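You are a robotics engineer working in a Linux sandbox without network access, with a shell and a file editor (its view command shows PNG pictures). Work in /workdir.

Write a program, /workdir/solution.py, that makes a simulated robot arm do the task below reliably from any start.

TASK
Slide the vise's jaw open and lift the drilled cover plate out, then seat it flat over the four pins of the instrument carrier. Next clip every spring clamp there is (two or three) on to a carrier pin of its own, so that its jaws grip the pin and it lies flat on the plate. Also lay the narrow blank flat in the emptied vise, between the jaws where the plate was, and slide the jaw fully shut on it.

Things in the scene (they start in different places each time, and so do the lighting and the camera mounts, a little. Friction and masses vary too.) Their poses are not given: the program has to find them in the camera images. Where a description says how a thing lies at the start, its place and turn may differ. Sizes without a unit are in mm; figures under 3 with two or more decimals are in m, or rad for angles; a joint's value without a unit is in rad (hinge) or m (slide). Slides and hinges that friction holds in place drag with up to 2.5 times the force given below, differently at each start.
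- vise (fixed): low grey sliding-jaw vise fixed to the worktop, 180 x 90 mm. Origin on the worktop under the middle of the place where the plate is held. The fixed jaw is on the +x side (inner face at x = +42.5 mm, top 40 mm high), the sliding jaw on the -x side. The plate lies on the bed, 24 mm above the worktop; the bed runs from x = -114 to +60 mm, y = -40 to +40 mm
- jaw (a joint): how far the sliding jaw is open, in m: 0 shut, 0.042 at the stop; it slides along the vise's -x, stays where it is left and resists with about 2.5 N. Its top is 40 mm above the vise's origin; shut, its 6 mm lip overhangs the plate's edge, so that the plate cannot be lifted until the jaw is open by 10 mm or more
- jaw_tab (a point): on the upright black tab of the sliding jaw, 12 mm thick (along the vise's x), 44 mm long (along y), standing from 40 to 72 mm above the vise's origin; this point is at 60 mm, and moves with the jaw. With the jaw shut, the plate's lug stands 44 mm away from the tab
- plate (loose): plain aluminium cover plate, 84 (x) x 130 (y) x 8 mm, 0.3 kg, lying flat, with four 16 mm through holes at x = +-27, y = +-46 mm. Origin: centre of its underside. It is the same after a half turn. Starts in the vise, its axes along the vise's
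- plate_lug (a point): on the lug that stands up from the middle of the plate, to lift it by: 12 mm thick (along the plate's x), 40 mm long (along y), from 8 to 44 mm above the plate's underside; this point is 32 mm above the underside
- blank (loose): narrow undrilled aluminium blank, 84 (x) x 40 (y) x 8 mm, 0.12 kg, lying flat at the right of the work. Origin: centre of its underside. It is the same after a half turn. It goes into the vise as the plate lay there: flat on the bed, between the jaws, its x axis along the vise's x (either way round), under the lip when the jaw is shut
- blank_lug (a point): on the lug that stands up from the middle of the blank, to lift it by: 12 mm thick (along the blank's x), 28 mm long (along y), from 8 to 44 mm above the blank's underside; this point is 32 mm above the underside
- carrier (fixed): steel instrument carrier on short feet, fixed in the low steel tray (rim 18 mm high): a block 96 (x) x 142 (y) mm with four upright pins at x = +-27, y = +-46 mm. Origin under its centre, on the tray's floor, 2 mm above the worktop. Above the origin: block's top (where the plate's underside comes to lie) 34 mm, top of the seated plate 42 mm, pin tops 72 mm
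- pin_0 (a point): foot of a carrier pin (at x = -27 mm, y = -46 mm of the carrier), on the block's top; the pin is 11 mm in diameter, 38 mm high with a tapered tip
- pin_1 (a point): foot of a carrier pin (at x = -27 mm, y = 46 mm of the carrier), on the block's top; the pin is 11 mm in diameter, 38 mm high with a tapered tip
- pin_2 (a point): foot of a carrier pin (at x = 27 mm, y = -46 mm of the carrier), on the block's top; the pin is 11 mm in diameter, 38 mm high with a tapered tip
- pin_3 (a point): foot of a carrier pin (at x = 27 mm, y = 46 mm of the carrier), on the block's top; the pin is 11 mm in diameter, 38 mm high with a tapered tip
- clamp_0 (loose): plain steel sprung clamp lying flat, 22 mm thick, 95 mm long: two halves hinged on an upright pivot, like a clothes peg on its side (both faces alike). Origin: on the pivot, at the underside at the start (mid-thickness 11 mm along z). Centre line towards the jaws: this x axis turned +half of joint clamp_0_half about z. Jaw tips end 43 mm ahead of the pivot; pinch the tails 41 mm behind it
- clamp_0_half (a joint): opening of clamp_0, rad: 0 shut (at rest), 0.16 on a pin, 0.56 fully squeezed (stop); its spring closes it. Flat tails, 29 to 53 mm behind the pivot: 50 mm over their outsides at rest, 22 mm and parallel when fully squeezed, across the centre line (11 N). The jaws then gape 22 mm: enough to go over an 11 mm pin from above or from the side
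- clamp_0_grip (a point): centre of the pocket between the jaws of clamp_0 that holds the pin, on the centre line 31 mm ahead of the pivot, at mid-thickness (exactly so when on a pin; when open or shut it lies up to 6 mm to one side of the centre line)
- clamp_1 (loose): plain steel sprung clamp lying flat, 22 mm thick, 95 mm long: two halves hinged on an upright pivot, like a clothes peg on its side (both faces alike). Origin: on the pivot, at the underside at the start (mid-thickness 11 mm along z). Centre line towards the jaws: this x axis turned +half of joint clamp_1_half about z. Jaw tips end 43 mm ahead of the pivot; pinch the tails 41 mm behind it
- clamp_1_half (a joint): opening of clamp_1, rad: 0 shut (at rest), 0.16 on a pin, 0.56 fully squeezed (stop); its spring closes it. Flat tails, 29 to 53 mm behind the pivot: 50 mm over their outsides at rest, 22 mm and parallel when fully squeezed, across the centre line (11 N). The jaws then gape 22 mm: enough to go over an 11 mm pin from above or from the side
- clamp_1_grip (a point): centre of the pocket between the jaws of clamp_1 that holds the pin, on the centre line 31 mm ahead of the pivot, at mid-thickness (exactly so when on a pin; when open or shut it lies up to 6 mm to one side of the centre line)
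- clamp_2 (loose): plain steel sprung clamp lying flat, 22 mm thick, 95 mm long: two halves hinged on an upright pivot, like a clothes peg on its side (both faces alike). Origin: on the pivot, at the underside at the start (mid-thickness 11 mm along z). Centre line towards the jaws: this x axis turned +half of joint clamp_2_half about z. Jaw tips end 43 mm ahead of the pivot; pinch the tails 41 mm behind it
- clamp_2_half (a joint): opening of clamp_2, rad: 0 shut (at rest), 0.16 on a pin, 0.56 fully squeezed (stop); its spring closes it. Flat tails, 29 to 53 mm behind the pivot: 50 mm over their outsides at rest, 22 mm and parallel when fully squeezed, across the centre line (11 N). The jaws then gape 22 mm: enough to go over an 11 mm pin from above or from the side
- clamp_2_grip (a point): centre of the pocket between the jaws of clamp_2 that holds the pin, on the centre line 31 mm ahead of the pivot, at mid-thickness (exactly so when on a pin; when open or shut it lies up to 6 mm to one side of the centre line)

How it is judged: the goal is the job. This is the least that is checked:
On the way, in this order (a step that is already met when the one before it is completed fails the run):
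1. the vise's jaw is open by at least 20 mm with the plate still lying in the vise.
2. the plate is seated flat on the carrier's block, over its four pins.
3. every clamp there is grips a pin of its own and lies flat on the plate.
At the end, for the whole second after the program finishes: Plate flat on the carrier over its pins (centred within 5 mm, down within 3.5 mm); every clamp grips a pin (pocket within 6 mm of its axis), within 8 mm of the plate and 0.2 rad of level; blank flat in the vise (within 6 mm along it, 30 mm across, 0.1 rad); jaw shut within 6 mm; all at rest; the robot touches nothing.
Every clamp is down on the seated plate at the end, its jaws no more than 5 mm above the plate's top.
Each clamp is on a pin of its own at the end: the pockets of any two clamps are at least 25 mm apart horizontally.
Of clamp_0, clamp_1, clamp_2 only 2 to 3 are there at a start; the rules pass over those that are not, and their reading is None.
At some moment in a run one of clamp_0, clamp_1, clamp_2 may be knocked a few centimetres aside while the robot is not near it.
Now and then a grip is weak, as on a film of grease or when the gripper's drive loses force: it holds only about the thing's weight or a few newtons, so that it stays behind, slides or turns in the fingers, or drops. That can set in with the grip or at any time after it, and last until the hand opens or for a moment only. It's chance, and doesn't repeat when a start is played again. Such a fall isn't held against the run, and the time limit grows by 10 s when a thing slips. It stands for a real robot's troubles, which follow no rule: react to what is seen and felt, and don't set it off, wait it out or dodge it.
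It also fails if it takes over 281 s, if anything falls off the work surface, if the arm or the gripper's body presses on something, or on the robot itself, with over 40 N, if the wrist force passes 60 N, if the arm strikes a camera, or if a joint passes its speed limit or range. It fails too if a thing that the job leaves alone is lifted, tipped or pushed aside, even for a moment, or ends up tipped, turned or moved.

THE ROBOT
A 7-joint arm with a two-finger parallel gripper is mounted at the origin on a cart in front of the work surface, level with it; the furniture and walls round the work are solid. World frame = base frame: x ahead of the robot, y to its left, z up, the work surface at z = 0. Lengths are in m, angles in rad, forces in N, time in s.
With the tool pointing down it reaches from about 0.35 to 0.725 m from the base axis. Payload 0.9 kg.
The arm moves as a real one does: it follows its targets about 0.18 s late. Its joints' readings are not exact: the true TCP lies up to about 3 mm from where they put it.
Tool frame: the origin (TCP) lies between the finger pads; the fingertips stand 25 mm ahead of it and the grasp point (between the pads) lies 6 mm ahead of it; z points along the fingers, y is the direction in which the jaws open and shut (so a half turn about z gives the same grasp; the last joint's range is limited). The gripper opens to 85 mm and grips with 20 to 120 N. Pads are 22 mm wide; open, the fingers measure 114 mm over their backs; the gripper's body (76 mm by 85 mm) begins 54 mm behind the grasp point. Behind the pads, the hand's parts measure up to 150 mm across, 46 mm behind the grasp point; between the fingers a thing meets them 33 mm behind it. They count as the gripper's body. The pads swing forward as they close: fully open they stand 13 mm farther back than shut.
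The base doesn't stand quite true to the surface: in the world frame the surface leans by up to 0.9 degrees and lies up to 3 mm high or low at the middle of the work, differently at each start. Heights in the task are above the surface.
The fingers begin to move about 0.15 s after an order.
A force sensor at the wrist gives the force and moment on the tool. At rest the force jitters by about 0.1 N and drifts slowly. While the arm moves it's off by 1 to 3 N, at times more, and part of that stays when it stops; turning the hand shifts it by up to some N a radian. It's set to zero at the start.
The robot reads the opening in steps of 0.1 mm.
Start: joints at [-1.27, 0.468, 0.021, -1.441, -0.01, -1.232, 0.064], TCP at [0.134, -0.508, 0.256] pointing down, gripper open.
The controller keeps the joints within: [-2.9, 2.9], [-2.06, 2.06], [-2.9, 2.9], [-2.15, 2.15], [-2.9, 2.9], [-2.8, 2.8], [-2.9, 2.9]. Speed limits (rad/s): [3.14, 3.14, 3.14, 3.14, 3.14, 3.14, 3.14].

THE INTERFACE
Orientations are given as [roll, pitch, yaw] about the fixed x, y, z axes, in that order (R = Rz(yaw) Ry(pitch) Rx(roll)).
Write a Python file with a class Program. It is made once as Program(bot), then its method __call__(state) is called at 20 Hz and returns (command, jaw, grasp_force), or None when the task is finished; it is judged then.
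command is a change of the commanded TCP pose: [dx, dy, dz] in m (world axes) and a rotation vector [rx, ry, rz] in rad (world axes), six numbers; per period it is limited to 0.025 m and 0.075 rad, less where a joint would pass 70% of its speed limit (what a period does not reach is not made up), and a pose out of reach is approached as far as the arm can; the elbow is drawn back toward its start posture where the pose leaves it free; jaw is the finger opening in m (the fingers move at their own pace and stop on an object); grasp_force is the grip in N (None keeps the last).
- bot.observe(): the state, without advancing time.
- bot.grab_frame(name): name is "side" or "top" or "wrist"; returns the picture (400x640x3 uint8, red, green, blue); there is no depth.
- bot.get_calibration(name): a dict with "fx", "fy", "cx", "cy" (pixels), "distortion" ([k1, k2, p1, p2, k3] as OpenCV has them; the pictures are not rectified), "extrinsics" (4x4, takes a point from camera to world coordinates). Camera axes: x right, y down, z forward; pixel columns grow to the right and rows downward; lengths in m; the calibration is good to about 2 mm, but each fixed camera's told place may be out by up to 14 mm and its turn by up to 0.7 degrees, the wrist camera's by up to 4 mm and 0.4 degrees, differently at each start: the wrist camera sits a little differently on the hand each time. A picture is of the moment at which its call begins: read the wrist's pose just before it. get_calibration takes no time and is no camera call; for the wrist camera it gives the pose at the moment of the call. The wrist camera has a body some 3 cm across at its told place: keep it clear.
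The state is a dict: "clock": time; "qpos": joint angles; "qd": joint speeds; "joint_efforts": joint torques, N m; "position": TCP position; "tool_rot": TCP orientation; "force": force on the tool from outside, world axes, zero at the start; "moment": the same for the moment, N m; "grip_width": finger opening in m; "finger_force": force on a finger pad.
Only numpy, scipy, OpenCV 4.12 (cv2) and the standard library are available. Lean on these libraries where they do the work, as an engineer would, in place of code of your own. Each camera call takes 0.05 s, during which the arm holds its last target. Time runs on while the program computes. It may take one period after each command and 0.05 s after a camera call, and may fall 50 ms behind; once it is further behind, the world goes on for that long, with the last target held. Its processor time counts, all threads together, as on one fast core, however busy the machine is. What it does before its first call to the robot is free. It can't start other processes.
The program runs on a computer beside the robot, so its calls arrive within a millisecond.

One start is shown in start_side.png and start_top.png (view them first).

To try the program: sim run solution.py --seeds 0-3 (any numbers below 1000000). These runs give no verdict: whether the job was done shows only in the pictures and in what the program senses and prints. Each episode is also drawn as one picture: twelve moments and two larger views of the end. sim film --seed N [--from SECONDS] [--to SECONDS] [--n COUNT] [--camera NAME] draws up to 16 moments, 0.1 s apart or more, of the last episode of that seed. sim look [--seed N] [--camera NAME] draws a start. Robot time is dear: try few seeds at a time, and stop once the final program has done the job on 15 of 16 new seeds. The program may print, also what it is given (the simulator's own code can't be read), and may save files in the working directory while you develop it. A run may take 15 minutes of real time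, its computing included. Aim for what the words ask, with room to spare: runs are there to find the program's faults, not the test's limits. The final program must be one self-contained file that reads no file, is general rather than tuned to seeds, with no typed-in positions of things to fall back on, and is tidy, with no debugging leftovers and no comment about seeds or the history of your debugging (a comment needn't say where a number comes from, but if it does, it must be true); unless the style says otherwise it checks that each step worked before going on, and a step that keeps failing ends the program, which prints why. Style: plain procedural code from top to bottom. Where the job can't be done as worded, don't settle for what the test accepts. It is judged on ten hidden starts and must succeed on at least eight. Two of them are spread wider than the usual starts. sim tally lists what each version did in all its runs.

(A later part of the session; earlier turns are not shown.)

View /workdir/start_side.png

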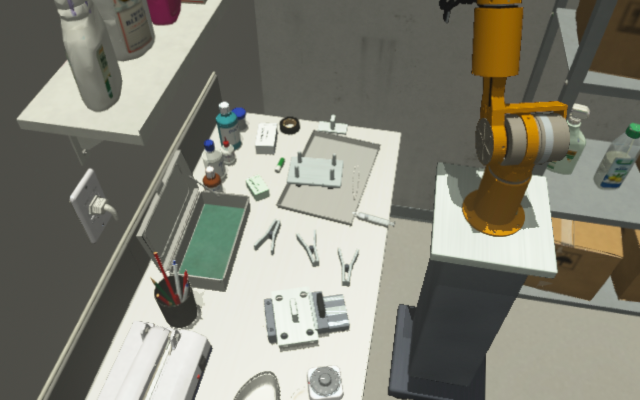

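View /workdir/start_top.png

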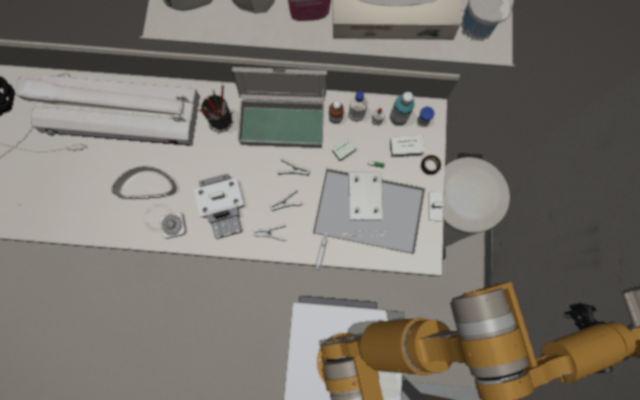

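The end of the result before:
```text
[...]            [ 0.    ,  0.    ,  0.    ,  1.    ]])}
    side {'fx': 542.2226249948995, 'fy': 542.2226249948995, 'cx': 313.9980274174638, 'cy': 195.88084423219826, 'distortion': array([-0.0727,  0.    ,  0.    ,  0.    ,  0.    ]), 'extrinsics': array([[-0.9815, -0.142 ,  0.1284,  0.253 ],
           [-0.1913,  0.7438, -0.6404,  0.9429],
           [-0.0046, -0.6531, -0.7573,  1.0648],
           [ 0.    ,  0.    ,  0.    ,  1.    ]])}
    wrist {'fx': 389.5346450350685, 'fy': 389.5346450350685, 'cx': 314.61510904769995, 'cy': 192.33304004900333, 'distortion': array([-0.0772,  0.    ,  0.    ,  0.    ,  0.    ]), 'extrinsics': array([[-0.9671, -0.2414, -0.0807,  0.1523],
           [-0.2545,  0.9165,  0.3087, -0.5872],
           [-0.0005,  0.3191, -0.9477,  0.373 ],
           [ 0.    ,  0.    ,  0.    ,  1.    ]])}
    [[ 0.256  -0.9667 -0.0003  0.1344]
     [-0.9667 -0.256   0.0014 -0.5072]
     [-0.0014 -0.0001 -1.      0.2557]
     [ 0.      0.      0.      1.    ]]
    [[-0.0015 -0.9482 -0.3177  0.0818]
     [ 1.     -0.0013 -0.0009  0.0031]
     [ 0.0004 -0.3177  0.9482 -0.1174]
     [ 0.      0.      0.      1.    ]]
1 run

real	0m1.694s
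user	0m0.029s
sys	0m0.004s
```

```bash
cd /workdir; mkdir -p d; cat > p1.py <<'E'
import numpy as np, pickle, time, os
from scipy.spatial.transform import Rotation as R
np.set_printoptions(precision=4,suppress=True,linewidth=200)
def run(bot):
    st=bot.observe(); p=st['position'].copy(); r=R.from_euler('xyz',st['tool_rot'])
    out=[]
    def shot(n):
        st=bot.observe(); c=bot.get_calibration(n); out.append(dict(name=n,st=st,cal=c,img=bot.grab_frame(n)))
    shot('top');shot('side')
    yaw=st['tool_rot'][2]
    V=[(.42,-.2,.22,0),(.44,0,.22,0),(.44,.2,.22,0),(.44,.38,.22,0),
       (.40,.39,.11,0.1),(.40,.39,.11,1.6),(.37,.39,.11,2.9),(.42,.26,.07,1.5),(.41,.26,.05,0),(.38,.26,.05,0),(.47,.17,.05,0),
       (.475,.02,.12,0),(.475,.02,.12,1.5),(.475,.02,.12,-1.5),(.47,-.25,.09,-1.5),(.47,-.25,.09,0)]
    for *g,y in V:
        g=np.array(g); p0=p.copy(); y0=yaw
        n=int(max(np.linalg.norm(g-p)/.3,abs(y-yaw)/1.2)*1.5*20)+4
        for i in range(n+10):
            s=min(1,(i+1)/n); s=s*s*(3-2*s)
            q=p0+(g-p0)*s; yaw=y0+(y-y0)*s; r2=R.from_euler('xyz',[np.pi,0,yaw])
            st=yield (np.r_[q-p,(r2*r.inv()).as_rotvec()],.085,40)
            p=q;r=r2
            if i in(n+3,n+6,n+9): print(i-n,(st['position']-p)*1e3,(R.from_euler('xyz',st['tool_rot'])*r.inv()).as_rotvec()*1e3)
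        print(st['clock'],st['qpos'],st['force'])
        shot('wrist')
    for w in (.05,.022,0):
        for i in range(20):
            st=yield (np.zeros(6),w,40)
            print(st['grip_width'],round(st['finger_force'],1),end='; ')
        print()
        shot('wrist')
    pickle.dump(out,open('d/e0.pkl','wb'))
class Program:
    def __init__(s,bot): s.g=run(bot); s.f=True
    def __call__(s,st):
        try:
            if s.f: s.f=False; return next(s.g)
            return s.g.send(st)
        except StopIteration: return None
E
time sim run p1.py --seeds 0; python3 -c "
import cv2,numpy as np,pickle
d=pickle.load(open('d/e0.pkl','rb'))[2:]
c=[v['img'][...,::-1] for v in d]; c.append(c[-1])
cv2.imwrite('m.png',np.vstack([np.hstack(c[i:i+3]) for i in (0,3,6)]))
cv2.imwrite('m2.png',np.vstack([np.hstack(c[i:i+3]) for i in (9,12,16)]))"
```

View /workdir/m.png

View /workdir/m2.png

```text
seed 0: ran (39.45 s)
  peaks (forces smoothed over 0.04 s; joint_speed as a share of its limit): {'wrist_N': 0.94, 'joint_speed': 0.3}
  printed:
    3 [-0.3121 -0.9481  0.8603] [-2.2876 -1.9642 -0.006 ]
    6 [ 0.0274 -0.8706  0.7076] [-1.8525 -2.0881  0.4209]
    9 [ 0.2299 -0.6404  0.6397] [-1.1842 -2.3646  0.3274]
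    2.9 [-0.5524  0.346   0.2268 -1.7439 -0.088  -1.0589 -0.2955] [-1.7979 -1.0496 -0.0193]
    3 [-1.1623 -1.6926  0.5374] [-0.1065  0.0507  2.9203]
    6 [-0.4685 -1.0186  1.1728] [-0.4415 -1.9738 -0.722 ]
    9 [-0.2365 -0.6922  0.8159] [-0.2381 -1.4614 -1.6518]
    4.65 [-0.0608  0.3031  0.162  -1.8064 -0.0565 -1.0351  0.1249] [-1.8459 -0.9157 -0.1599]
    3 [-0.278  -0.6236  0.4256] [ 2.1915 -1.4379  3.3973]
    6 [ 0.4174 -1.0049  0.6877] [-1.4451 -2.872   1.1589]
    9 [ 0.3003 -0.7373  0.6673] [-0.8303 -2.2084 -0.7055]
    6.4 [ 0.3808  0.3926  0.1464 -1.6714 -0.0654 -1.0807  0.5481] [-1.9177 -0.8938 -0.1705]
    3 [-0.4009 -2.0472  0.2046] [ 0.5828 -0.0992  0.493 ]
    6 [-0.5618  0.1057  0.638 ] [ 0.4712 -1.2371  2.4288]
    9 [ 0.2977 -0.5956  0.7867] [-0.9287 -2.6188 -0.2156]
    8.05 [ 0.6701  0.596   0.1582 -1.329  -0.0969 -1.2227  0.8351] [-1.8556 -0.7906 -0.124 ]
    3 [ 1.1441 -0.2236  3.3471] [-0.6817 -1.2341 -1.9566]
    6 [ 0.7447 -0.1111  1.7286] [ 0.5201 -2.3344 -0.652 ]
    9 [ 0.4094 -0.2269  1.1043] [ 0.4605 -2.0421 -0.3171]
    9.35 [ 0.7611  0.6774  0.1019 -1.5428 -0.0815 -0.9238  0.7906] [-1.8444 -1.094   0.1309]
    3 [-1.1306 -1.3219 -2.3853] [-1.5608  4.1257 -5.9155]
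    6 [-0.5633 -1.189  -0.8995] [-0.5436  2.0599 -1.3464]
    9 [-0.2322 -0.6051  0.148 ] [ 0.7152  0.6152 -0.13  ]
    11.95 [ 0.6408  0.6567  0.2866 -1.5924 -0.2169 -0.9238 -0.5972] [-0.5844 -3.3337 -0.2477]
    3 [0.7202 0.0301 0.7651] [ 0.3787  1.4198 -8.0511]
    6 [-0.6884 -1.2988 -0.003 ] [-2.0756  2.9782 -1.3819]
    9 [-0.5139 -0.9459  0.6066] [-0.8567  1.8012  0.0285]
    14.3 [ 0.6407  0.6148  0.3374 -1.68   -0.2469 -0.8907 -1.8222] [ 1.0394 -2.4427  0.1465]
    3 [0.183  1.1265 1.2686] [ 2.0635 -1.7684  7.5225]
    6 [ 0.5563 -1.0094  0.7725] [ 1.5181 -0.7973 -3.3989]
    9 [ 0.133  -0.8586  0.0491] [ 0.7622  0.5479 -2.4276]
    16.8 [ 0.6917  0.677  -0.1202 -1.7394  0.114  -0.732  -0.9842] [-1.0901 -2.8694  0.0788]
    3 [ 0.1896 -0.2186  0.9363] [ 0.0155 -2.1952  5.9645]
    6 [-0.236  -0.0091 -0.5274] [-1.5255 -0.191   2.0586]
    9 [-0.0891 -0.2761 -0.0311] [-0.9416 -0.6945  0.3585]
    19.4 [ 0.8291  0.7585 -0.315  -1.723   0.3302 -0.7126  0.3433] [-1.989  -1.0271 -0.2518]
    3 [ 2.3733 -0.5398  0.7911] [ 0.0945 -0.8859 -0.4933]
    6 [-0.0005  0.7544  0.6575] [ 0.0698 -1.5399  2.5561]
    9 [-0.494   0.8153  0.5321] [-0.0459 -1.4155  2.7438]
    20.25 [ 0.8435  0.7052 -0.2627 -1.8178  0.279  -0.6536  0.4159] [-1.9154 -0.8033  0.0652]
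    3 [-1.8326  0.9596  1.6822] [ 0.9912 -3.854  -2.8704]
    6 [-0.7154  0.4017  1.0064] [ 0.5346 -2.2119  1.5922]
    9 [-0.3088  0.2409  0.5262] [-0.0461 -1.2231  1.5706]
    21.6 [ 0.5121  0.7308 -0.161  -1.7187  0.1652 -0.7041  0.2644] [-1.8225 -0.6398  0.0994]
    3 [-1.1064  1.3003 -1.0338] [-0.312   0.6292 -1.9143]
    6 [-0.5623  0.4707 -0.1148] [-0.0415 -0.0261  0.5643]
    9 [-0.1126  0.1982  0.3318] [-0.0361 -0.8872  2.0435]
    23.15 [ 0.1929  0.5639 -0.1282 -1.7615  0.0933 -0.8211  0.0192] [-1.9266 -0.6863  0.1011]
    3 [ 0.4882 -0.7261  1.2408] [ 0.7652 -0.9936 -4.5059]
    6 [-0.8477 -1.1109  1.2131] [ 0.4556  0.1088 -1.1332]
    9 [-0.711  -0.6138  1.5766] [ 0.7116 -0.8182  0.2522]
    25.75 [-0.0147  0.5068  0.1626 -1.8346 -0.1081 -0.8078 -1.2972] [-1.3328 -3.0176  0.5376]
    3 [0.8513 0.3508 0.1854] [-2.0463 -0.2144  4.2335]
    6 [ 0.3856 -0.137   0.499 ] [-1.4825 -0.2437  0.5461]
    9 [ 0.1925 -0.2951  0.5836] [-1.3138 -0.1879 -0.2368]
    30.25 [ 0.3486  0.6351 -0.3706 -1.7007  0.2858 -0.8594  1.3566] [ 0.2947  0.1138 -0.0556]
    3 [-0.3959  1.3729  1.3867] [-1.8879 -1.3758 -1.4377]
    6 [-0.0047  0.5387  0.767 ] [-1.3786 -0.4026  1.5473]
    9 [0.2639 0.1443 0.197 ] [-1.0524  0.6816  1.3604]
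    32.35 [-0.337   0.7147 -0.1531 -1.5852  0.1315 -0.852   0.9592] [ 0.1184  0.0656 -0.0301]
    3 [-0.102  -0.5731  0.4731] [ 0.0552 -1.0269 -4.3745]
    6 [-1.5745 -0.4268  0.4072] [ 0.4117  0.738  -1.2025]
    9 [-0.65   -0.3044  1.3458] [-0.6487 -1.5186  0.1232]
    34.95 [-0.5536  0.6481  0.1791 -1.6766 -0.1465 -0.8283 -0.3106] [-1.7821 -1.0041  0.138 ]
    0.084942 0.0; 0.084942 0.0; 0.084942 0.0; 0.079443 0.0; 0.072774 0.0; 0.065871 0.0; 0.058616999999999995 0.0; 0.051363 0.0; 0.050076 0.0; 0.049958999999999996 0.0; 0.049958999999999996 0.0; 0.049958999999999996 0.0; 0.049958999999999996 0.0; 0.049958999999999996 0.0; 0.049958999999999996 0.0; 0.049958999999999996 0.0; 0.049958999999999996 0.0; 0.049958999999999996 0.0; 0.049958999999999996 0.0; 0.049958999999999996 0.0; 
    0.049958999999999996 0.0; 0.049958999999999996 0.0; 0.049958999999999996 0.0; 0.044109 0.0; 0.036738 0.0; 0.029249999999999998 0.0; 0.022698 0.0; 0.021995999999999998 0.0; 0.021995999999999998 0.0; 0.021995999999999998 0.0; 0.021995999999999998 0.0; 0.021995999999999998 0.0; 0.021995999999999998 0.0; 0.021995999999999998 0.0; 0.021995999999999998 0.0; 0.021995999999999998 0.0; 0.021995999999999998 0.0; 0.021995999999999998 0.0; 0.021995999999999998 0.0; 0.021995999999999998 0.0; 
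    0.021995999999999998 0.0; 0.021995999999999998 0.0; 0.021995999999999998 0.0; 0.016028999999999998 0.0; 0.008657999999999999 0.0; 0.0014039999999999999 0.0; 0.0 0.0; 0.0 0.0; 0.0 0.0; 0.0 0.0; 0.0 0.0; 0.0 0.0; 0.0 0.0; 0.0 0.0; 0.0 0.0; 0.0 0.0; 0.0 0.0; 0.0 0.0; 0.0 0.0; 0.0 0.0; 
seed 0 drawn, picture: /workdir/pics/film_2_0.png
1 run

real	0m36.775s
user	0m0.027s
sys	0m0.014s
```

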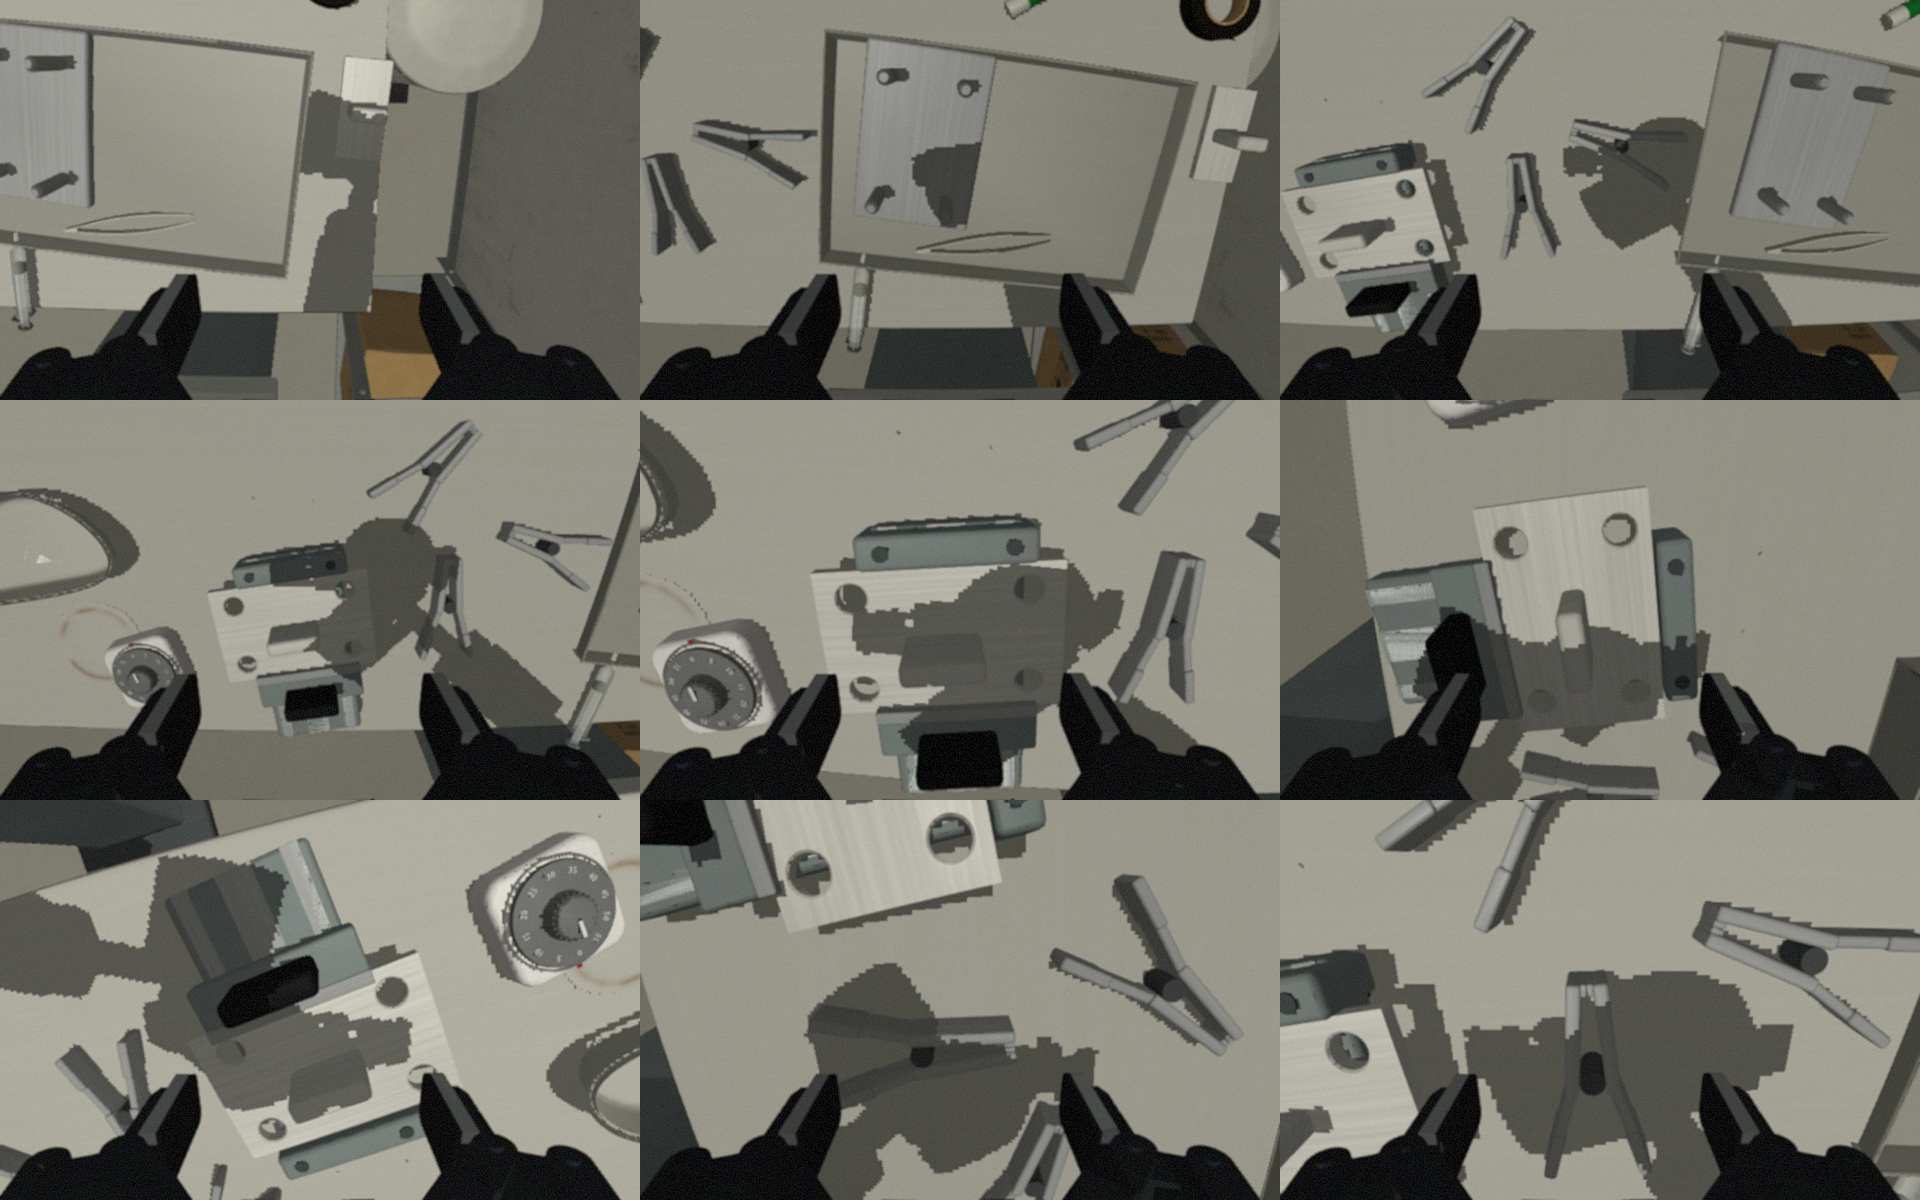

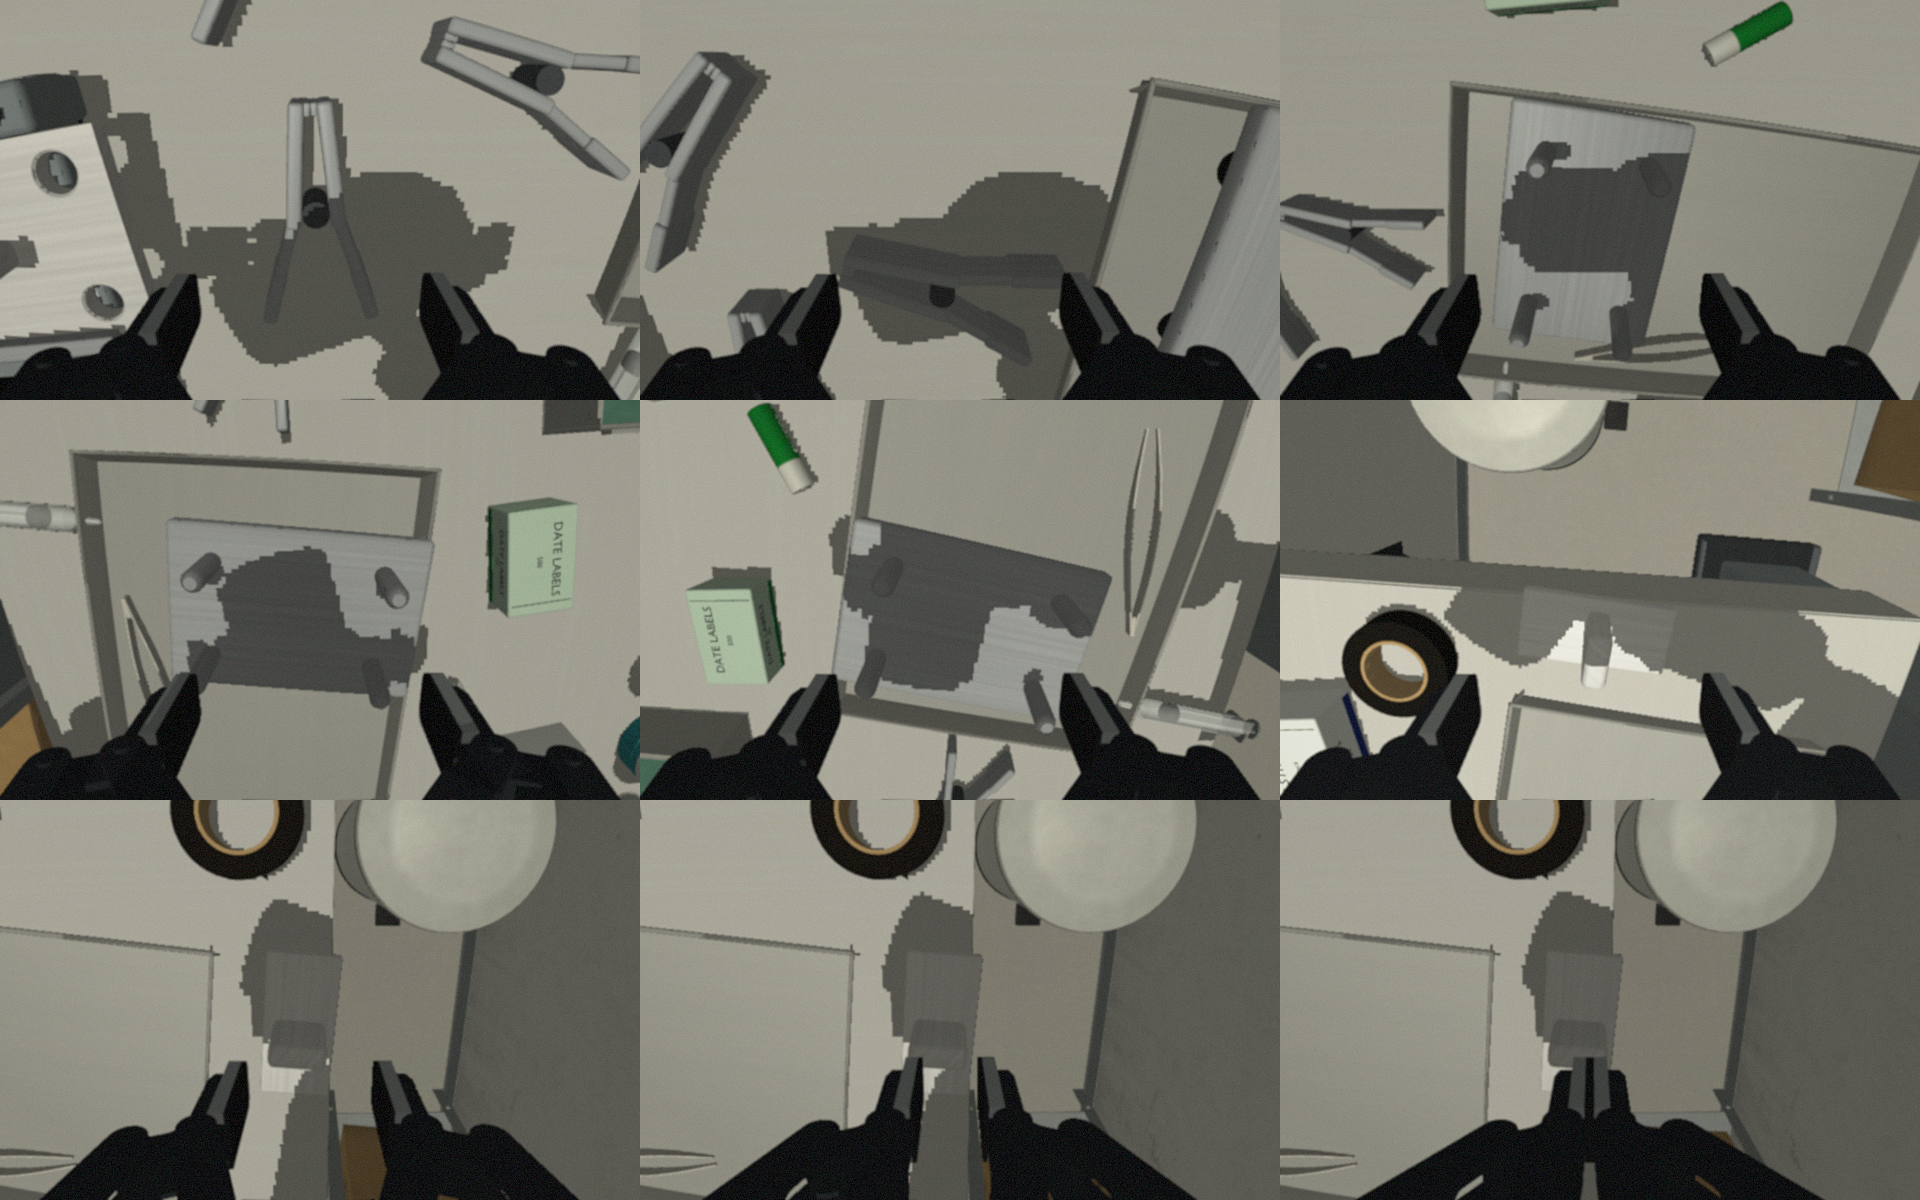

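```bash
cd /workdir; cat > a0.py <<'E'
import cv2,numpy as np,pickle
from scipy.spatial.transform import Rotation as R
np.set_printoptions(precision=4,suppress=True,linewidth=200)
d=pickle.load(open('d/e0.pkl','rb'))[2:]
for v in d[::2]:
    st=v['st'];T=np.eye(4);T[:3,:3]=R.from_euler('xyz',st['tool_rot']).as_matrix();T[:3,3]=st['position']
    X=np.linalg.inv(T)@v['cal']['extrinsics'];print(X[:3,3]*1e3,R.from_matrix(X[:3,:3]).as_rotvec())
a=d[16]['img'].astype(float);b=d[17]['img'].astype(float)
print((a-b)[20:100,20:150].std((0,1))/1.41,(a-b)[50:250,560:630].std((0,1))/1.41,(a-b)[50:250,560:630].mean(2).std()/1.41)
def cr(i,x,y,w,h,s,g=.6):
    im=(255*(d[i]['img'][y:y+h,x:x+w,::-1]/200.).clip(0,1)**g).astype(np.uint8)
    return cv2.resize(im,None,fx=s,fy=s,interpolation=cv2.INTER_CUBIC)
cv2.imwrite('m.png',np.vstack([np.hstack([cr(9,160,85,300,250,3),cr(9,400,0,225,188,4)[:750]]),np.hstack([cr(17,230,240,150,125,6),cr(18,230,240,150,125,6)])]))
E
python3 a0.py
```

View /workdir/m.png

```text
[  81.7574    3.0958 -117.445 ] [-0.2533 -0.2543  1.5573]
[  81.7555    3.096  -117.4418] [-0.2533 -0.2544  1.5573]
[  81.7562    3.0971 -117.4439] [-0.2533 -0.2544  1.5573]
[  81.7545    3.0993 -117.4443] [-0.2533 -0.2543  1.5573]
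[  81.7552    3.0952 -117.4427] [-0.2533 -0.2544  1.5573]
[  81.756     3.0986 -117.4437] [-0.2533 -0.2544  1.5573]
[  81.7575    3.0958 -117.4423] [-0.2533 -0.2544  1.5573]
[  81.7549    3.0981 -117.442 ] [-0.2533 -0.2543  1.5573]
[  81.7541    3.0976 -117.4401] [-0.2533 -0.2544  1.5573]
[  81.7572    3.0975 -117.4446] [-0.2533 -0.2543  1.5573]
[2.3302 2.2999 2.4065] [2.7361 2.699  2.8602] 2.455260207475983
```

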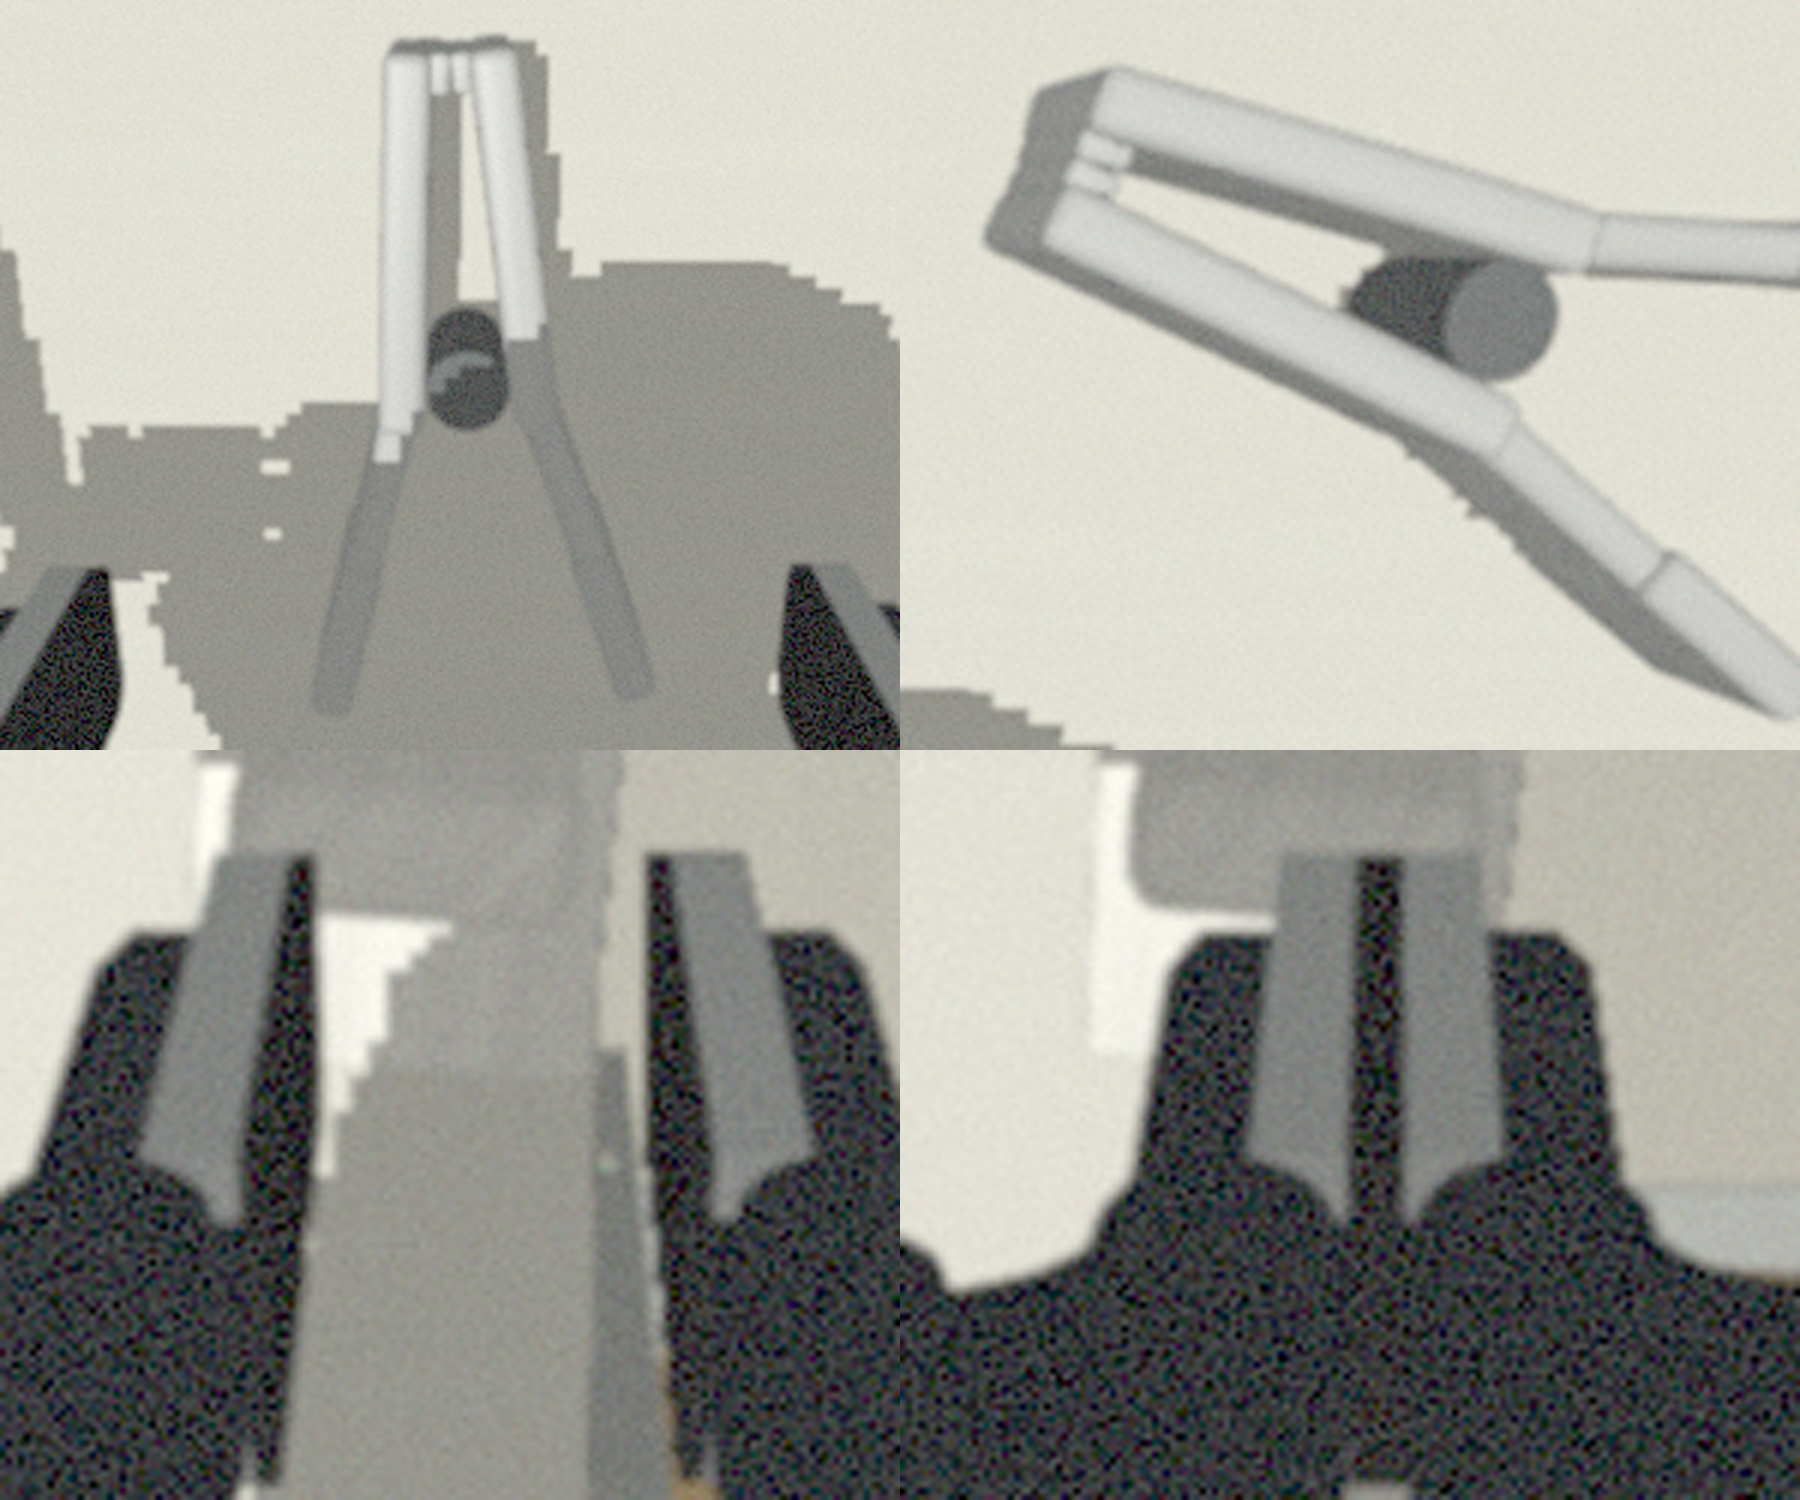

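```bash
cd /workdir; cat > rect.py <<'E'
import cv2,numpy as np,pickle
def rect(img,cal,E,T,z,xr,yr,s,step=10):
    xs=np.arange(xr[0],xr[1],1/s);ys=np.arange(yr[1],yr[0],-1/s)
    X,Y=np.meshgrid(xs,ys);P=np.stack([X/1e3,Y/1e3,X*0+z/1e3,X*0+1],-1)@(np.linalg.inv(E)@T).T
    x=P[...,0]/P[...,2];y=P[...,1]/P[...,2];k=1+cal['distortion'][0]*(x*x+y*y)
    im=(255*(img[...,::-1]/220.).clip(0,1)**.7).astype(np.uint8)
    o=cv2.remap(im,(cal['fx']*x*k+cal['cx']).astype('f'),(cal['fy']*y*k+cal['cy']).astype('f'),cv2.INTER_CUBIC)
    for gx in range(-200,200,step):
        for gy in range(-200,200,step):
            cv2.circle(o,(int((gx-xr[0])*s),int((yr[1]-gy)*s)),3 if gx%50==0 and gy%50==0 else 1,(0,0,255) if gx or gy else (0,255,0),-1)
    return o
def P(x,y,a,z=0):
    T=np.eye(4);T[:2,:2]=[[np.cos(a),-np.sin(a)],[np.sin(a),np.cos(a)]];T[:3,3]=x,y,z;return T
def bp(v,u,w,z):
    c=v['cal'];K=np.array([[c['fx'],0,c['cx']],[0,c['fy'],c['cy']],[0,0,1]]);E=c['extrinsics']
    r=E[:3,:3]@np.r_[cv2.undistortPoints(np.array([[[u,w]]],float),K,c['distortion']).ravel(),1]
    return E[:3,3]+r*(z-E[2,3])/r[2]
if __name__=='__main__':
    d=pickle.load(open('d/e0.pkl','rb'))[2:]
    f=lambda i,*a:rect(d[i]['img'],d[i]['cal'],d[i]['cal']['extrinsics'],*a)
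    p=bp(d[9],315.5,215,.022);t=bp(d[9],309.7,103,.022);T=P(p[0],p[1],np.arctan2(*(t-p)[1::-1]))
    a=f(9,T,22,(-60,50),(-30,30),8,5)
    p=bp(d[9],550,79.3,.022);t=bp(d[9],443,39.5,.022);T=P(p[0],p[1],np.arctan2(*(t-p)[1::-1]))
    b=f(9,T,22,(-60,50),(-30,30),8,5)
    h=np.array([bp(d[4],u,w,.032) for u,w in((210,199),(389,188),(224,288),(388,279))]);print(h)
    c=h.mean(0);e=h[0]+h[2]-h[1]-h[3];T=P(c[0],c[1],np.arctan2(e[1],e[0])-np.pi/2);print(T)
    g=lambda i,z:f(i,T,z,(-130,90),(-70,70),4)
    cv2.imwrite('m.png',np.vstack([np.hstack([a,b]),np.hstack([g(4,40),g(6,40)]),np.hstack([g(6,72),g(5,24)])]))
E
python3 rect.py
```

View /workdir/m.png

```text
[[0.4073613  0.44418306 0.032     ]
 [0.42296346 0.34937411 0.032     ]
 [0.35270357 0.4355045  0.032     ]
 [0.36821527 0.34103833 0.032     ]]
[[ 0.9867567  -0.16220731  0.          0.3878109 ]
 [ 0.16220731  0.9867567   0.          0.392525  ]
 [ 0.          0.          1.          0.        ]
 [ 0.          0.          0.          1.        ]]
```

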